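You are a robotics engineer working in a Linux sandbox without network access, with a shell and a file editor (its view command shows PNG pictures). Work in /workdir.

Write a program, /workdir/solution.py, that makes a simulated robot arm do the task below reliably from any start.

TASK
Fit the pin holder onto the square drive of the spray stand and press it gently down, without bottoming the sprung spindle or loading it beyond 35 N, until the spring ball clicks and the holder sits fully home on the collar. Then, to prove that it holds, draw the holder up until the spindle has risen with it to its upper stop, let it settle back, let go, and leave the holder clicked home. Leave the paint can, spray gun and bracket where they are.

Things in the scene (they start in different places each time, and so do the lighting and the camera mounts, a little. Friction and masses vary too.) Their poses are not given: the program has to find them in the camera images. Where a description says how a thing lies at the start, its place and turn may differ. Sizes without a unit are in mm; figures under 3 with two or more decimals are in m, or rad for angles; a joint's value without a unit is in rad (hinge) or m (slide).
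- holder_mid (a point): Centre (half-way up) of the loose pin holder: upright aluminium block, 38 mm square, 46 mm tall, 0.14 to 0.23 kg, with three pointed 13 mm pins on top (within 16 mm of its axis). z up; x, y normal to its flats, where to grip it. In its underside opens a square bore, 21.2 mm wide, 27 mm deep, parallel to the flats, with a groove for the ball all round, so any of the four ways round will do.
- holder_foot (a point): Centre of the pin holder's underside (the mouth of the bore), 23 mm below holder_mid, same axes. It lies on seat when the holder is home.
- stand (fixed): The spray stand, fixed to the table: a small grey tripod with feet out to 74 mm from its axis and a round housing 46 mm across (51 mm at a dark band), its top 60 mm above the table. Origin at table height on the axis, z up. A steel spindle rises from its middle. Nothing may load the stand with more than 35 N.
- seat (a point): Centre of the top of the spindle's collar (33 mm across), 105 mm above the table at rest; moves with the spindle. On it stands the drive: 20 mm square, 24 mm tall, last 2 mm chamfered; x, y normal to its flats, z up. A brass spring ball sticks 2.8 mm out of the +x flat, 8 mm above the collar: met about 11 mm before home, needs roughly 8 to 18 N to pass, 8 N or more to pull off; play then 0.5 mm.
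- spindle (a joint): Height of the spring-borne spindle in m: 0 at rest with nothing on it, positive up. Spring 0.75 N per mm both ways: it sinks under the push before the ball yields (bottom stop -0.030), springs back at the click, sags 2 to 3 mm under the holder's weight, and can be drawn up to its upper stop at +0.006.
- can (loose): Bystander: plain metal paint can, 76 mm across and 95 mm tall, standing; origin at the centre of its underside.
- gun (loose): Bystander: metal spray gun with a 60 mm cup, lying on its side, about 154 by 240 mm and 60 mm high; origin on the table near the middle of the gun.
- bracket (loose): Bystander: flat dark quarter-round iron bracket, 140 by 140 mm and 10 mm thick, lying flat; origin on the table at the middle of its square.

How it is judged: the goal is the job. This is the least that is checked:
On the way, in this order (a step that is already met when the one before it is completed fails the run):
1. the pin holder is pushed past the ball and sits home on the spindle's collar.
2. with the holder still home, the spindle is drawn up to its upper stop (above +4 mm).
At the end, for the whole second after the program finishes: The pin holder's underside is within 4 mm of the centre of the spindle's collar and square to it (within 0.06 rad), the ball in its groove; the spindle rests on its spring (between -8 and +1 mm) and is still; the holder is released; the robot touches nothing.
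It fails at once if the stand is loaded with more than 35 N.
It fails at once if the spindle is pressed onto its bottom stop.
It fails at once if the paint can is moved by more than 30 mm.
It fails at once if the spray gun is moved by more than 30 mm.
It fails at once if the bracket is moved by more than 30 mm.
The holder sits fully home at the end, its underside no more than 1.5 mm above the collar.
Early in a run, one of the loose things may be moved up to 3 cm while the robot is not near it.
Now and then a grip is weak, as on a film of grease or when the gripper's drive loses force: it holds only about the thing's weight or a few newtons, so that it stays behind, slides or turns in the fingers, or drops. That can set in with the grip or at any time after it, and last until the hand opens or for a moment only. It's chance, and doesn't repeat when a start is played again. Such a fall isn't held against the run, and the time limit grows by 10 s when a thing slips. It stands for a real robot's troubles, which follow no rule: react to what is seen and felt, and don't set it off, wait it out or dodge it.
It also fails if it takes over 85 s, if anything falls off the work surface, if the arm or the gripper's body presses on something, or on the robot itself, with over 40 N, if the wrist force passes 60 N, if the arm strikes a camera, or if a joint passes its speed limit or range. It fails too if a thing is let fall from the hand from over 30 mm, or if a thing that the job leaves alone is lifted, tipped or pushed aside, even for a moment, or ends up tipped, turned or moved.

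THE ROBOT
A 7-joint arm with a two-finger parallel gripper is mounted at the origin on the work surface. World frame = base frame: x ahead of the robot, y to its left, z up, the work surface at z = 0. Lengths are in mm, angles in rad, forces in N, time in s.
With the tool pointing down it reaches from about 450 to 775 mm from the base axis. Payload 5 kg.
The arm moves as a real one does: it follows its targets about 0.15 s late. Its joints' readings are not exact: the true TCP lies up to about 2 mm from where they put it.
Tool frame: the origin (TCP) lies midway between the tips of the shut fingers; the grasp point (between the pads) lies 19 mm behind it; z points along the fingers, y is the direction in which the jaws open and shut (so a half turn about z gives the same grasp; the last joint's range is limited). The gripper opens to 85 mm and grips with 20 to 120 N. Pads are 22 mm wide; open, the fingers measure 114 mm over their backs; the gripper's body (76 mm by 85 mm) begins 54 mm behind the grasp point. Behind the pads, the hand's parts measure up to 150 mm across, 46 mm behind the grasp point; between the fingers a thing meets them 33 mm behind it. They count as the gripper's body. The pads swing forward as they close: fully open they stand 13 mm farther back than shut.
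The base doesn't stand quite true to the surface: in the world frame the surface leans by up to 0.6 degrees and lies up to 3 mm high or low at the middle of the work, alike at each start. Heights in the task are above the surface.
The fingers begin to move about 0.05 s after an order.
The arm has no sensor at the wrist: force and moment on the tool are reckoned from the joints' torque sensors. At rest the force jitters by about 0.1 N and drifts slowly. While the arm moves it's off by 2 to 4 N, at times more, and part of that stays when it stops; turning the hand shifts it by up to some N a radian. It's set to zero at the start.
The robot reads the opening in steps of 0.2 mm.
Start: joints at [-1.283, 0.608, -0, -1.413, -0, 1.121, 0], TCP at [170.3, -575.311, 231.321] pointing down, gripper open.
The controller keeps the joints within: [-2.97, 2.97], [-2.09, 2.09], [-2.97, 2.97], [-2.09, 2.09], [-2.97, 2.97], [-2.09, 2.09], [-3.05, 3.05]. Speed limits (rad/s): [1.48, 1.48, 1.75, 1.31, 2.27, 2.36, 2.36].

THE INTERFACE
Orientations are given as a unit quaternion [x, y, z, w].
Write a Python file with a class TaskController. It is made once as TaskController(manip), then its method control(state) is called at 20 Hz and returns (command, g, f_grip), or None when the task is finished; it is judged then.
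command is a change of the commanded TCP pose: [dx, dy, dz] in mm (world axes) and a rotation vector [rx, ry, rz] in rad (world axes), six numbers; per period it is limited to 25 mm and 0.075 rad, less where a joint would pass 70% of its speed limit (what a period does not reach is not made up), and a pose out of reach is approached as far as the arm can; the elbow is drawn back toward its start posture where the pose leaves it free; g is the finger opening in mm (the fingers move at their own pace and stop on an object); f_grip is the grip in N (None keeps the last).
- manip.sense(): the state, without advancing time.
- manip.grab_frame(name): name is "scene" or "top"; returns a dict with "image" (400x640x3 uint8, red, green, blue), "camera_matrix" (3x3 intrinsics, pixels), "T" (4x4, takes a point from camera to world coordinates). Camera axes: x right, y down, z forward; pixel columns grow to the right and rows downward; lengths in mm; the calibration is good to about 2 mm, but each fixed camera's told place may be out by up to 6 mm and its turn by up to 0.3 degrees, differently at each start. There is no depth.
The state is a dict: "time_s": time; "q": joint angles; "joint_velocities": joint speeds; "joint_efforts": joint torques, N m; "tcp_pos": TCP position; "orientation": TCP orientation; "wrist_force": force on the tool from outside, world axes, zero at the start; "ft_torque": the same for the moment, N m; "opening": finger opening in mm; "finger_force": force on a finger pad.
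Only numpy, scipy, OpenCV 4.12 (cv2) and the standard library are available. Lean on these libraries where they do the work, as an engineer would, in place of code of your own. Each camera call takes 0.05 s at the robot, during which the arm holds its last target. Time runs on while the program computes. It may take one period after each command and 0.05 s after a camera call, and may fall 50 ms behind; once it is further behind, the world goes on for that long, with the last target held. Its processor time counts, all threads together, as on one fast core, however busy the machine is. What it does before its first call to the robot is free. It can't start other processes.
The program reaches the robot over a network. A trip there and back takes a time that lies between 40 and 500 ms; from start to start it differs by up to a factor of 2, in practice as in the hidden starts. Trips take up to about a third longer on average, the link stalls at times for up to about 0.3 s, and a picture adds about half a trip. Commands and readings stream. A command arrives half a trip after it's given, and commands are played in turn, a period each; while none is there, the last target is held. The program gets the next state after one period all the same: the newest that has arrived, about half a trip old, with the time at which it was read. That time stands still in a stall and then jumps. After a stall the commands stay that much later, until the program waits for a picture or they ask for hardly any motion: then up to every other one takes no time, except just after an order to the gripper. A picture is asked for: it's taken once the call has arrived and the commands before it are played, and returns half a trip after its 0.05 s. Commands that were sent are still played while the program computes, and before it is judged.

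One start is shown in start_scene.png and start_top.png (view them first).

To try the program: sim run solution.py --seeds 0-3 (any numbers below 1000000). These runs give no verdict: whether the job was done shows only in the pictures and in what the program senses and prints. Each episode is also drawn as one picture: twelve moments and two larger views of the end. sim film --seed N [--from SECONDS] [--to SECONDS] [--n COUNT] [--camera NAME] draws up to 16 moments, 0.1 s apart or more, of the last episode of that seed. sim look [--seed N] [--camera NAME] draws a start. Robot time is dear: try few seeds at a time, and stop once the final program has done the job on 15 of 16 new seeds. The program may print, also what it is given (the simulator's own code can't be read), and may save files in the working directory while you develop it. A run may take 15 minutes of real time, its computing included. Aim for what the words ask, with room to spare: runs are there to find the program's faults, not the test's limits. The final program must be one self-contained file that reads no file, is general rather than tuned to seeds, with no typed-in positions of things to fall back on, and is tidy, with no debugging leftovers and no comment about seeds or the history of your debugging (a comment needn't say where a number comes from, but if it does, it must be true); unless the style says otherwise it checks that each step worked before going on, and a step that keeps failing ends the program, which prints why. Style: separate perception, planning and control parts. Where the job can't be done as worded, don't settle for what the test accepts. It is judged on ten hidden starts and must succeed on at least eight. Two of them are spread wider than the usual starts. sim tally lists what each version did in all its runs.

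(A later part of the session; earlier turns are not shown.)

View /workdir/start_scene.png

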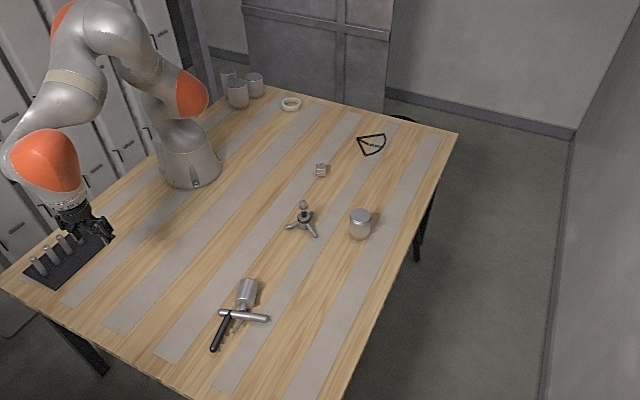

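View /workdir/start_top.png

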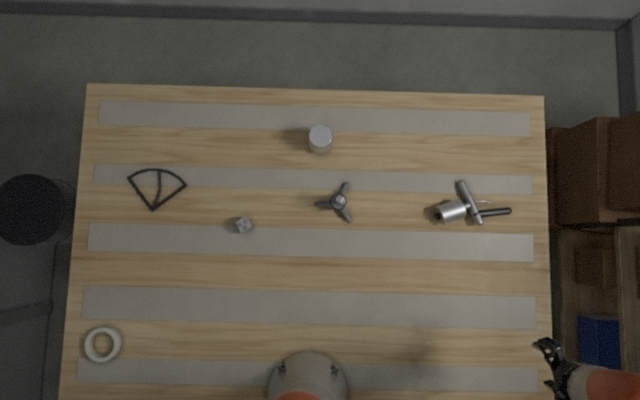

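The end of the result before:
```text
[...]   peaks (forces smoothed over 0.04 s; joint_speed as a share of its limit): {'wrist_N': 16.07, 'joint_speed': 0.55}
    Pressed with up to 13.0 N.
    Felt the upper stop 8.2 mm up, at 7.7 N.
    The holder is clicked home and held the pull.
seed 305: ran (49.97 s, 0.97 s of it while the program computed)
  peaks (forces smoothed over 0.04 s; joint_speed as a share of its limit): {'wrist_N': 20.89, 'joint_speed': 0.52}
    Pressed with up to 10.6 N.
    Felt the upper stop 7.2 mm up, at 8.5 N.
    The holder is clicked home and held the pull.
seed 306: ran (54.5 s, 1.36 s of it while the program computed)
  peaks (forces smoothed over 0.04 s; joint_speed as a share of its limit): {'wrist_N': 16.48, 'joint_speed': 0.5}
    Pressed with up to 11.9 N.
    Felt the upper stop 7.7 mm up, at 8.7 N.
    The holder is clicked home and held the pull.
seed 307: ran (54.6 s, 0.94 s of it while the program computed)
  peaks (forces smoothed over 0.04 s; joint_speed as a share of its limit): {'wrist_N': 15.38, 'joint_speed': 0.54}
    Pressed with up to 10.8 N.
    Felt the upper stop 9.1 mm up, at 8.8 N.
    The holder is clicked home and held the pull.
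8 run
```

```bash
cd /workdir; sim run solution.py --seeds 308-315 | grep -v -e printed -e drawn; python3 - <<'E'
import cv2,glob,numpy as np
ims=[]
for s in range(300,316):
    im=cv2.imread(glob.glob('pics/film_*_%d.png'%s)[0])[675:,600:]
    c=cv2.resize(im[110:410,170:470],None,fx=1.6,fy=1.6,interpolation=cv2.INTER_CUBIC);cv2.putText(c,str(s),(5,20),0,.7,(0,255,255),2);ims.append(c)
cv2.imwrite('z.png',np.vstack([np.hstack(ims[i:i+4]) for i in range(0,16,4)]))
E
sim tally | tail -30
```

View /workdir/z.png

```text
seed 308: ran (50.81 s, 0.94 s of it while the program computed)
  peaks (forces smoothed over 0.04 s; joint_speed as a share of its limit): {'wrist_N': 15.56, 'joint_speed': 0.56}
    Pressed with up to 9.7 N.
    Felt the upper stop 8.7 mm up, at 8.3 N.
    The holder is clicked home and held the pull.
seed 309: ran (46.83 s, 0.87 s of it while the program computed)
  peaks (forces smoothed over 0.04 s; joint_speed as a share of its limit): {'wrist_N': 13.33, 'joint_speed': 0.53}
    Pressed with up to 11.1 N.
    Felt the upper stop 9.2 mm up, at 9.0 N.
    The holder is clicked home and held the pull.
seed 310: ran (53.73 s, 1.39 s of it while the program computed)
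  peaks (forces smoothed over 0.04 s; joint_speed as a share of its limit): {'wrist_N': 14.97, 'joint_speed': 0.54}
    Pressed with up to 9.3 N.
    Felt the upper stop 10.4 mm up, at 10.0 N.
    The holder is clicked home and held the pull.
seed 311: ran (52.54 s, 1.26 s of it while the program computed)
  peaks (forces smoothed over 0.04 s; joint_speed as a share of its limit): {'wrist_N': 17.49, 'joint_speed': 0.55}
    Pressed with up to 11.3 N.
    Felt the upper stop 8.1 mm up, at 7.8 N.
    The holder is clicked home and held the pull.
seed 312: ran (48.06 s, 0.92 s of it while the program computed)
  peaks (forces smoothed over 0.04 s; joint_speed as a share of its limit): {'wrist_N': 17.05, 'joint_speed': 0.56}
    Pressed with up to 9.6 N.
    Felt the upper stop 8.0 mm up, at 7.5 N.
    The holder is clicked home and held the pull.
seed 313: ran (52.56 s, 1.0 s of it while the program computed)
  peaks (forces smoothed over 0.04 s; joint_speed as a share of its limit): {'wrist_N': 15.47, 'joint_speed': 0.54}
    Pressed with up to 10.3 N.
    Felt the upper stop 7.4 mm up, at 7.1 N.
    The holder is clicked home and held the pull.
seed 314: ran (51.3 s, 0.88 s of it while the program computed)
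  peaks (forces smoothed over 0.04 s; joint_speed as a share of its limit): {'wrist_N': 14.86, 'joint_speed': 0.57}
    Pressed with up to 11.4 N.
    Felt the upper stop 7.5 mm up, at 7.6 N.
    The holder is clicked home and held the pull.
seed 315: ran (50.78 s, 0.85 s of it while the program computed)
  peaks (forces smoothed over 0.04 s; joint_speed as a share of its limit): {'wrist_N': 15.45, 'joint_speed': 0.54}
    Pressed with up to 12.2 N.
    Felt the upper stop 7.8 mm up, at 7.8 N.
    The holder is clicked home and held the pull.
8 run
versions 1-1: 16 runs
version 2, exp.py: 1 runs, on seeds 1; peak wrist force 10 N, highest fall 0 mm, largest shift of a thing to be left alone 0 mm
version 3, dev.py: 2 runs, on seeds 1-2; peak wrist force 12 N, highest fall 0 mm, largest shift of a thing to be left alone 0 mm
version 4, exp.py: 1 runs, on seeds 3; peak wrist force 15 N, highest fall 0 mm, largest shift of a thing to be left alone 0 mm
version 5, dev.py: 4 runs, on seeds 2-5; peak wrist force 63 N, highest fall 0 mm, largest shift of a thing to be left alone 0 mm
version 6, dev.py: 4 runs, on seeds 4,6-8; peak wrist force 18 N, highest fall 0 mm, largest shift of a thing to be left alone 0 mm
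version 7, dev1.py: 1 runs, on seeds 9; peak wrist force 18 N, highest fall 0 mm, largest shift of a thing to be left alone 0 mm
version 8, dev2.py: 2 runs, on seeds 10-11; peak wrist force 62 N, highest fall 134 mm, largest shift of a thing to be left alone 0 mm
version 9, dev1.py: 1 runs, on seeds 12; peak wrist force 33 N, highest fall 0 mm, largest shift of a thing to be left alone 0 mm
version 10, dev.py: 3 runs, on seeds 12-14; peak wrist force 20 N, highest fall 0 mm, largest shift of a thing to be left alone 0 mm
version 11, solution.py: 8 runs, on seeds 200-207; peak wrist force 18 N, highest fall 0 mm, largest shift of a thing to be left alone 0 mm
version 12, dev.py: 1 runs, on seeds 207; peak wrist force 15 N, highest fall 0 mm, largest shift of a thing to be left alone 0 mm
version 13, solution.py as it stands: 16 runs, on seeds 300-315; peak wrist force 21 N, highest fall 0 mm, largest shift of a thing to be left alone 0 mm
```

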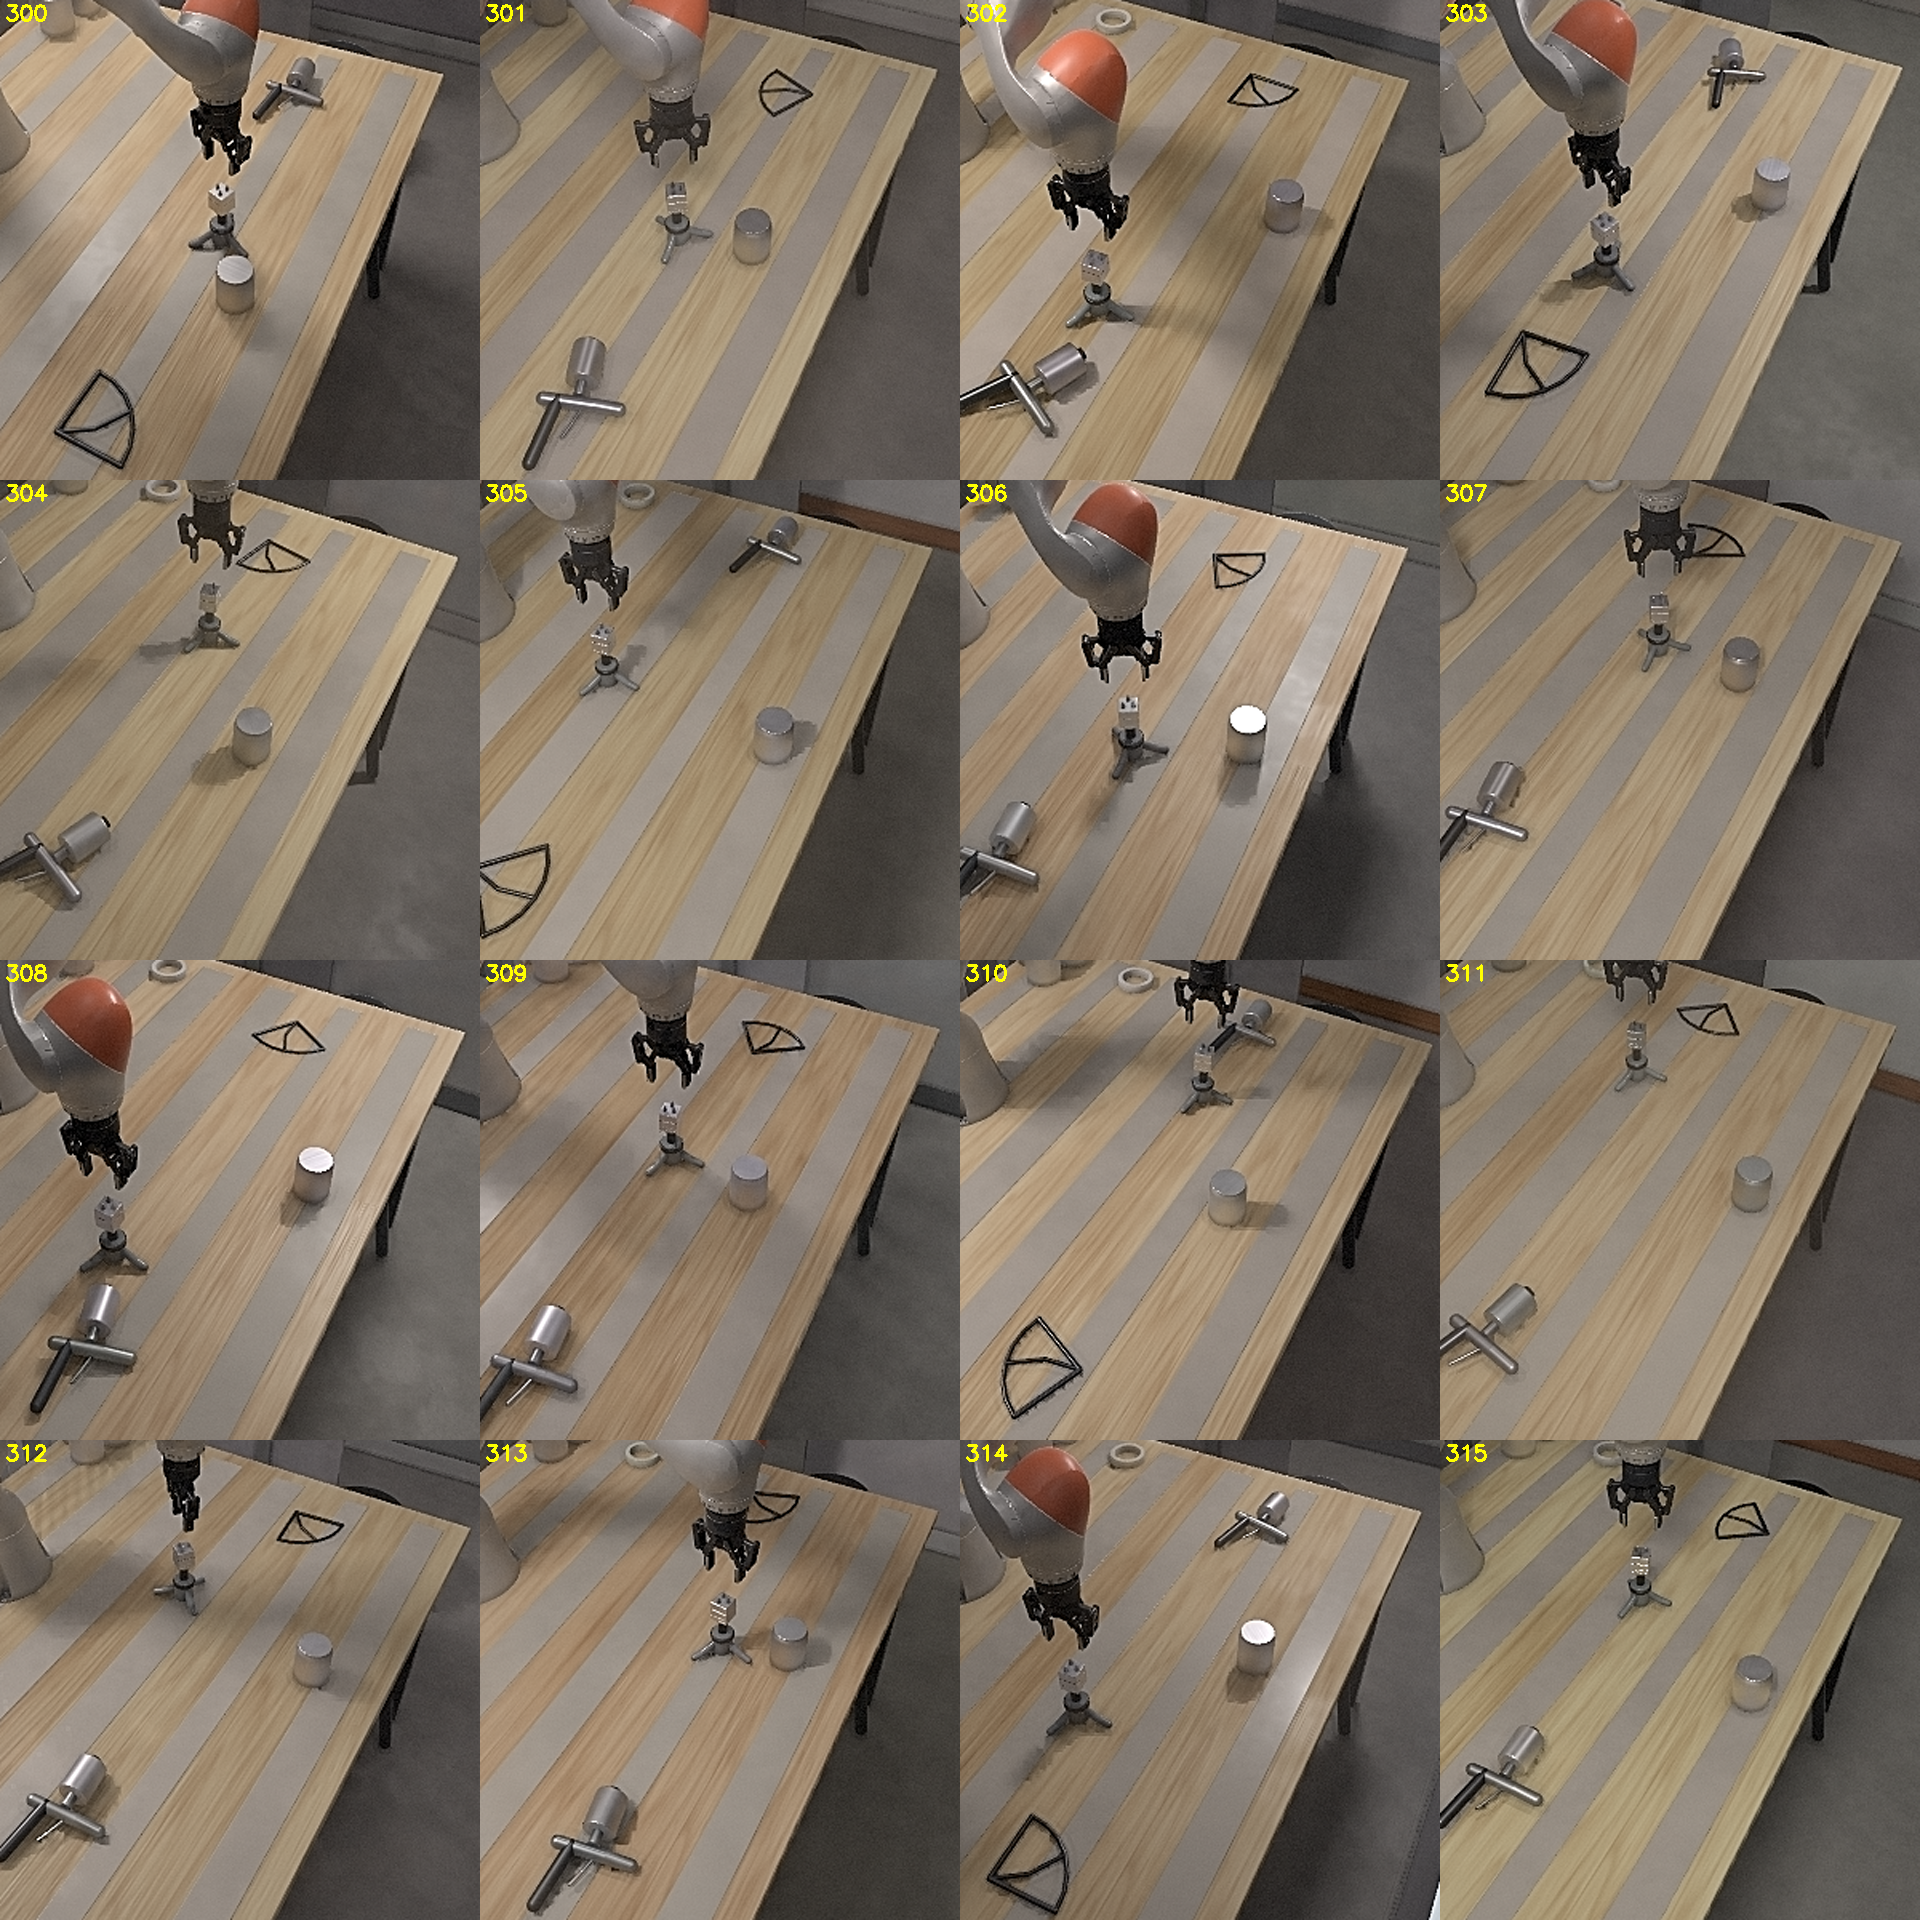

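```bash
cd /workdir; sed -n '1,/- planning/p' solution.py; grep -n -i -e seed -e pickle -e 'open(' solution.py; wc -l solution.py
```

```text
"""Fit the pin holder onto the square drive of the spray stand.

Perception finds the stand and the holder in the overhead camera.  Planning turns
poses into paths and jaw directions.  Control streams the motions and watches the
forces.  The task part strings them together and checks every step.
Lengths are in mm, angles in rad, forces in N, times in s.
"""
from collections import deque
from dataclasses import dataclass

import cv2
import numpy as np
from scipy import ndimage, optimize
from scipy.spatial.transform import Rotation

# --------------------------------------------------------------------------- perception

HOLDER_WIDTH, HOLDER_HEIGHT = 38.0, 46.0
PIN_CIRCLE, PIN_LEVEL, PIN_SPOT = 11.0, 49.0, 3.2   # how the pins show as dark spots
BAND_RADIUS, BAND_LEVEL = 25.5, 51.0                # the stand's dark band
LEG_INNER, LEG_OUTER = (34.0, 23.0), (66.0, 9.0)    # (radius, height) on a leg's axis
LEG_HALF_WIDTH = 7.0
MIN_STAND_SCORE, MIN_HOLDER_SCORE = 0.3, 0.45
GRID_STEP = 2.0
GRID_X, GRID_Y = np.meshgrid(np.arange(230.0, 860.0, GRID_STEP),
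                             np.arange(-560.0, 560.0, GRID_STEP), indexing="ij")


@dataclass
class Sighting:
    xy: np.ndarray
    yaw: float
    score: float
    crowding: tuple = (0.0, 0.0)    # clutter beside the holder, along yaw and across it


def heading(angle):
    return np.stack([np.cos(angle), np.sin(angle)], axis=-1)


def stand_outline(yaw):
    """The stand from above as (points, normals) of its three legs and of its band."""
    s = np.linspace(0.0, 1.0, 9)[:, None]
    radius, height = ((1 - s) * LEG_INNER + s * LEG_OUTER).T
    parts = []
    for angle in yaw + np.arange(3) * 2 * np.pi / 3:
        across = heading(angle + np.pi / 2)
        points = [np.c_[radius[:, None] * heading(angle) + side * LEG_HALF_WIDTH * across, height]
                  for side in (-1, 1)]
        parts.append((np.vstack(points), np.tile(across, (2 * len(s), 1))))
    normals = heading(np.linspace(0, 2 * np.pi, 24, endpoint=False))
    rim = np.c_[(BAND_RADIUS + 1.0) * normals, np.full(len(normals), BAND_LEVEL)]
    parts.append((rim, normals))
    return parts


def holder_outline(yaw):
    """The holder's top face as (points, normals) of its four edges."""
    along = np.linspace(-14.0, 14.0, 7)[:, None]
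    parts = []
    for angle in yaw + np.arange(4) * np.pi / 2:
        xy = HOLDER_WIDTH / 2 * heading(angle) + along * heading(angle + np.pi / 2)
        parts.append((np.c_[xy, np.full(len(xy), HOLDER_HEIGHT)],
                      np.tile(heading(angle), (len(xy), 1))))
    return parts


def pin_pattern(yaw):
    """Points on a square patch about the holder's axis and the brightness expected there."""
    axis = np.arange(-14.0, 15.0, GRID_STEP)
    xy = np.stack(np.meshgrid(axis, axis, indexing="ij"), axis=-1)
    pins = PIN_CIRCLE * heading(yaw + np.arange(3) * 2 * np.pi / 3)
    spots = np.exp(-((xy[:, :, None] - pins) ** 2).sum(-1) / (2 * PIN_SPOT ** 2)).sum(-1)
    inside = np.linalg.norm(xy, axis=-1) < 15.0
    pattern = (spots[inside].mean() - spots) * inside
    return xy, (pattern / np.linalg.norm(pattern)).astype(np.float32), inside


def distance_map(xy):
    return np.hypot(GRID_X - xy[0], GRID_Y - xy[1])


def shifted(grid, offset):
    """The grid's values at a horizontal offset from each cell."""
    return np.roll(grid, -np.round(offset[:2] / GRID_STEP).astype(int), axis=(0, 1))


class TopView:
    """Edge and brightness evidence from the mean of a few overhead frames."""

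    EDGE_FLOOR = 0.025      # log-brightness per pixel; weaker gradients are mostly wood grain

    def __init__(self, frames):
        self.K, self.T = frames[0]["camera_matrix"], frames[0]["T"]
        image = np.mean([f["image"] for f in frames], axis=0).astype(np.float32)
        log = np.log(cv2.GaussianBlur(image, (0, 0), 0.5) + 10.0)
        light, self.tint = log.mean(axis=2), 2.0 * (log[..., 0] - log[..., 2])
        self.detail = light - cv2.GaussianBlur(light, (0, 0), 2.0)
        # Edge direction as a doubled angle in world axes, so that polarity does not matter.
        doubled, energy = 0.0, self.EDGE_FLOOR ** 2
        for channel in (light, self.tint):
            gradient = np.dstack([cv2.Scharr(channel, -1, 1, 0), cv2.Scharr(channel, -1, 0, 1)])
            gx, gy = np.moveaxis(gradient @ self.T[:2, :2].T / 32.0, -1, 0)
            doubled = doubled + np.stack([gx * gx - gy * gy, 2 * gx * gy])
            energy = energy + gx * gx + gy * gy
        self.edges = (doubled / energy).astype(np.float32)

    def project(self, points):
        pixels = (points - self.T[:3, 3]) @ self.T[:3, :3] @ self.K.T
        return pixels[..., :2] / pixels[..., 2:]

    def sample(self, layer, points):
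        u, v = self.project(points).T
        return ndimage.map_coordinates(layer, [v, u], order=1)

    def rectify(self, layers, height):
        pixels = self.project(np.dstack([GRID_X, GRID_Y, np.full_like(GRID_X, height)]))
        pixels = pixels.astype(np.float32)
        return [cv2.remap(layer, pixels, None, cv2.INTER_LINEAR) for layer in layers]

    def outline_scores(self, parts, xy):
        """How well the image's edges follow each part of an outline placed at xy (0..1)."""
        points = np.vstack([p for p, _ in parts]) + np.r_[xy, 0.0]
        normals = np.vstack([n for _, n in parts])
        match = agreement([self.sample(layer, points) for layer in self.edges], normals.T)
        ends = np.cumsum([len(p) for p, _ in parts])[:-1]
        return np.maximum([m.mean() for m in np.split(match, ends)], 0.01)

    def band_score(self, xy):
        """How evenly a thin dark ring runs round xy (0..1)."""
        around = heading(np.linspace(0, 2 * np.pi, 32, endpoint=False))
        points = np.c_[xy + (BAND_RADIUS - 2.0) * around, np.full(len(around), BAND_LEVEL)]
        return max(np.tanh(-self.sample(self.detail, points) / 0.1).mean(), 0.01)

    def lone_metal_score(self, xy):
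        """Near 1 for a small patch that is greyer than the plain table all round it."""
        around = heading(np.linspace(0, 2 * np.pi, 40, endpoint=False))
        face, ring = (np.c_[np.vstack([xy + r * around for r in radii]), np.full(120, height)]
                      for radii, height in (((4, 9, 14), HOLDER_HEIGHT), ((32, 38, 44), 30.0)))
        clutter = np.abs(self.sample(self.detail, ring)).mean()
        greyest_table = np.percentile(self.sample(self.tint, ring), 10)
        warmth = self.sample(self.tint, face).mean() - greyest_table
        return (0.75 - 0.25 * np.tanh(warmth / 0.08)) / np.hypot(1.0, clutter / 0.08)

    def crowding(self, xy, angle):
        """The strongest contrast where two fingers, opening along angle, would come down."""
        out, across = np.meshgrid(np.r_[-56:-35:2, 36:57:2], np.arange(-18, 19, 2))
        spots = xy + np.outer(out, heading(angle)) + np.outer(across, heading(angle + np.pi / 2))
        return np.abs(self.sample(self.detail, np.c_[spots, np.full(len(spots), 30.0)])).max()

    def pin_score(self, xy, yaw):
        """Correlation of the brightness about xy with the three pin spots."""
        offsets, pattern, inside = pin_pattern(yaw)
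        points = np.c_[offsets[inside] + xy, np.full(inside.sum(), PIN_LEVEL)]
        seen = self.sample(self.detail, points)
        return max(seen @ pattern[inside] / (np.linalg.norm(seen - seen.mean()) + 0.02), 0.01)


def agreement(edges, normal):
    """+1 where a clear edge has this normal, -1 where it runs across, 0 without an edge."""
    nx, ny = np.asarray(normal, dtype=np.float32)
    return edges[0] * (nx * nx - ny * ny) + edges[1] * (2 * nx * ny)


def outline_map(edges, points, normals):
    """The agreement with one outline part for every place on the grid."""
    total = sum(shifted(agreement(edges, n), p) for p, n in zip(points, normals))
    return np.maximum(total / len(points), 0.01)


def refine_peaks(maps, yaws, score, count, region=True):
    """Refine the highest peaks of per-yaw score maps, within the region if one is given."""
    maps = np.asarray(maps)
    peak = maps.max(axis=0) * region
    sightings = []
    for _ in range(count):
        cell = np.unravel_index(peak.argmax(), peak.shape)
        start = np.array([GRID_X[cell], GRID_Y[cell], yaws[maps[:, cell[0], cell[1]].argmax()]])
        simplex = start + np.vstack([np.zeros(3), np.diag([1.5, 1.5, 0.06])])
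        fit = optimize.minimize(lambda p: -score(p[:2], p[2]), start, method="Nelder-Mead",
                                options=dict(initial_simplex=simplex, xatol=0.05, fatol=1e-3))
        sightings.append(Sighting(fit.x[:2], fit.x[2], -fit.fun))
        peak[distance_map(start) < 25.0] = 0.0
    return sightings


def find_stand(view):
    """The stand's axis and the direction of one of its legs."""
    low = view.rectify(view.edges, (LEG_INNER[1] + LEG_OUTER[1]) / 2)
    band = outline_map(view.rectify(view.edges, BAND_LEVEL), *stand_outline(0.0)[3])
    yaws = np.radians(np.arange(-60, 60, 8))
    maps = [band * np.prod([outline_map(low, *leg) for leg in stand_outline(yaw)[:3]], axis=0)
            for yaw in yaws]

    def score(xy, yaw):
        outline = np.prod(view.outline_scores(stand_outline(yaw), xy)) ** 0.25
        return np.sqrt(outline * view.band_score(xy))

    best = max(refine_peaks(maps, yaws, score, 4), key=lambda s: s.score)
    return best if best.score > MIN_STAND_SCORE else None


def find_holder(view, region, least=0.0):
    """The upright holder on the table: a square top face with three dark spots on it."""
    top = view.rectify(view.edges, HOLDER_HEIGHT)
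    detail, = view.rectify([view.detail], PIN_LEVEL)
    yaws = np.radians(np.arange(0, 360, 10))
    squares = [np.mean([outline_map(top, *edge) for edge in holder_outline(yaw)], axis=0)
               for yaw in yaws[:9]]
    patch = pin_pattern(0.0)[2].astype(np.float32)
    variation = (cv2.filter2D(detail ** 2, -1, patch)
                 - cv2.filter2D(detail, -1, patch) ** 2 / patch.sum())
    spread = np.sqrt(np.maximum(variation, 0.0)) + 0.02
    triads = [cv2.filter2D(detail, -1, pin_pattern(yaw)[1]) / spread for yaw in yaws[:12]]
    maps = [squares[k % 9] * triads[k % 12] for k in range(len(yaws))]

    def score(xy, yaw):
        return np.sqrt(view.outline_scores(holder_outline(yaw), xy).mean()
                       * view.pin_score(xy, yaw))

    found = refine_peaks(maps, yaws, score, 6, region)
    for sighting in found:
        sighting.score *= view.lone_metal_score(sighting.xy)
    best = max(found, key=lambda s: s.score)
    best.crowding = tuple(view.crowding(best.xy, best.yaw + turn) for turn in (0.0, np.pi / 2))
    return best if best.score > max(least, MIN_HOLDER_SCORE) else None


# --------------------------------------------------------------------------- planning
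818 solution.py
```

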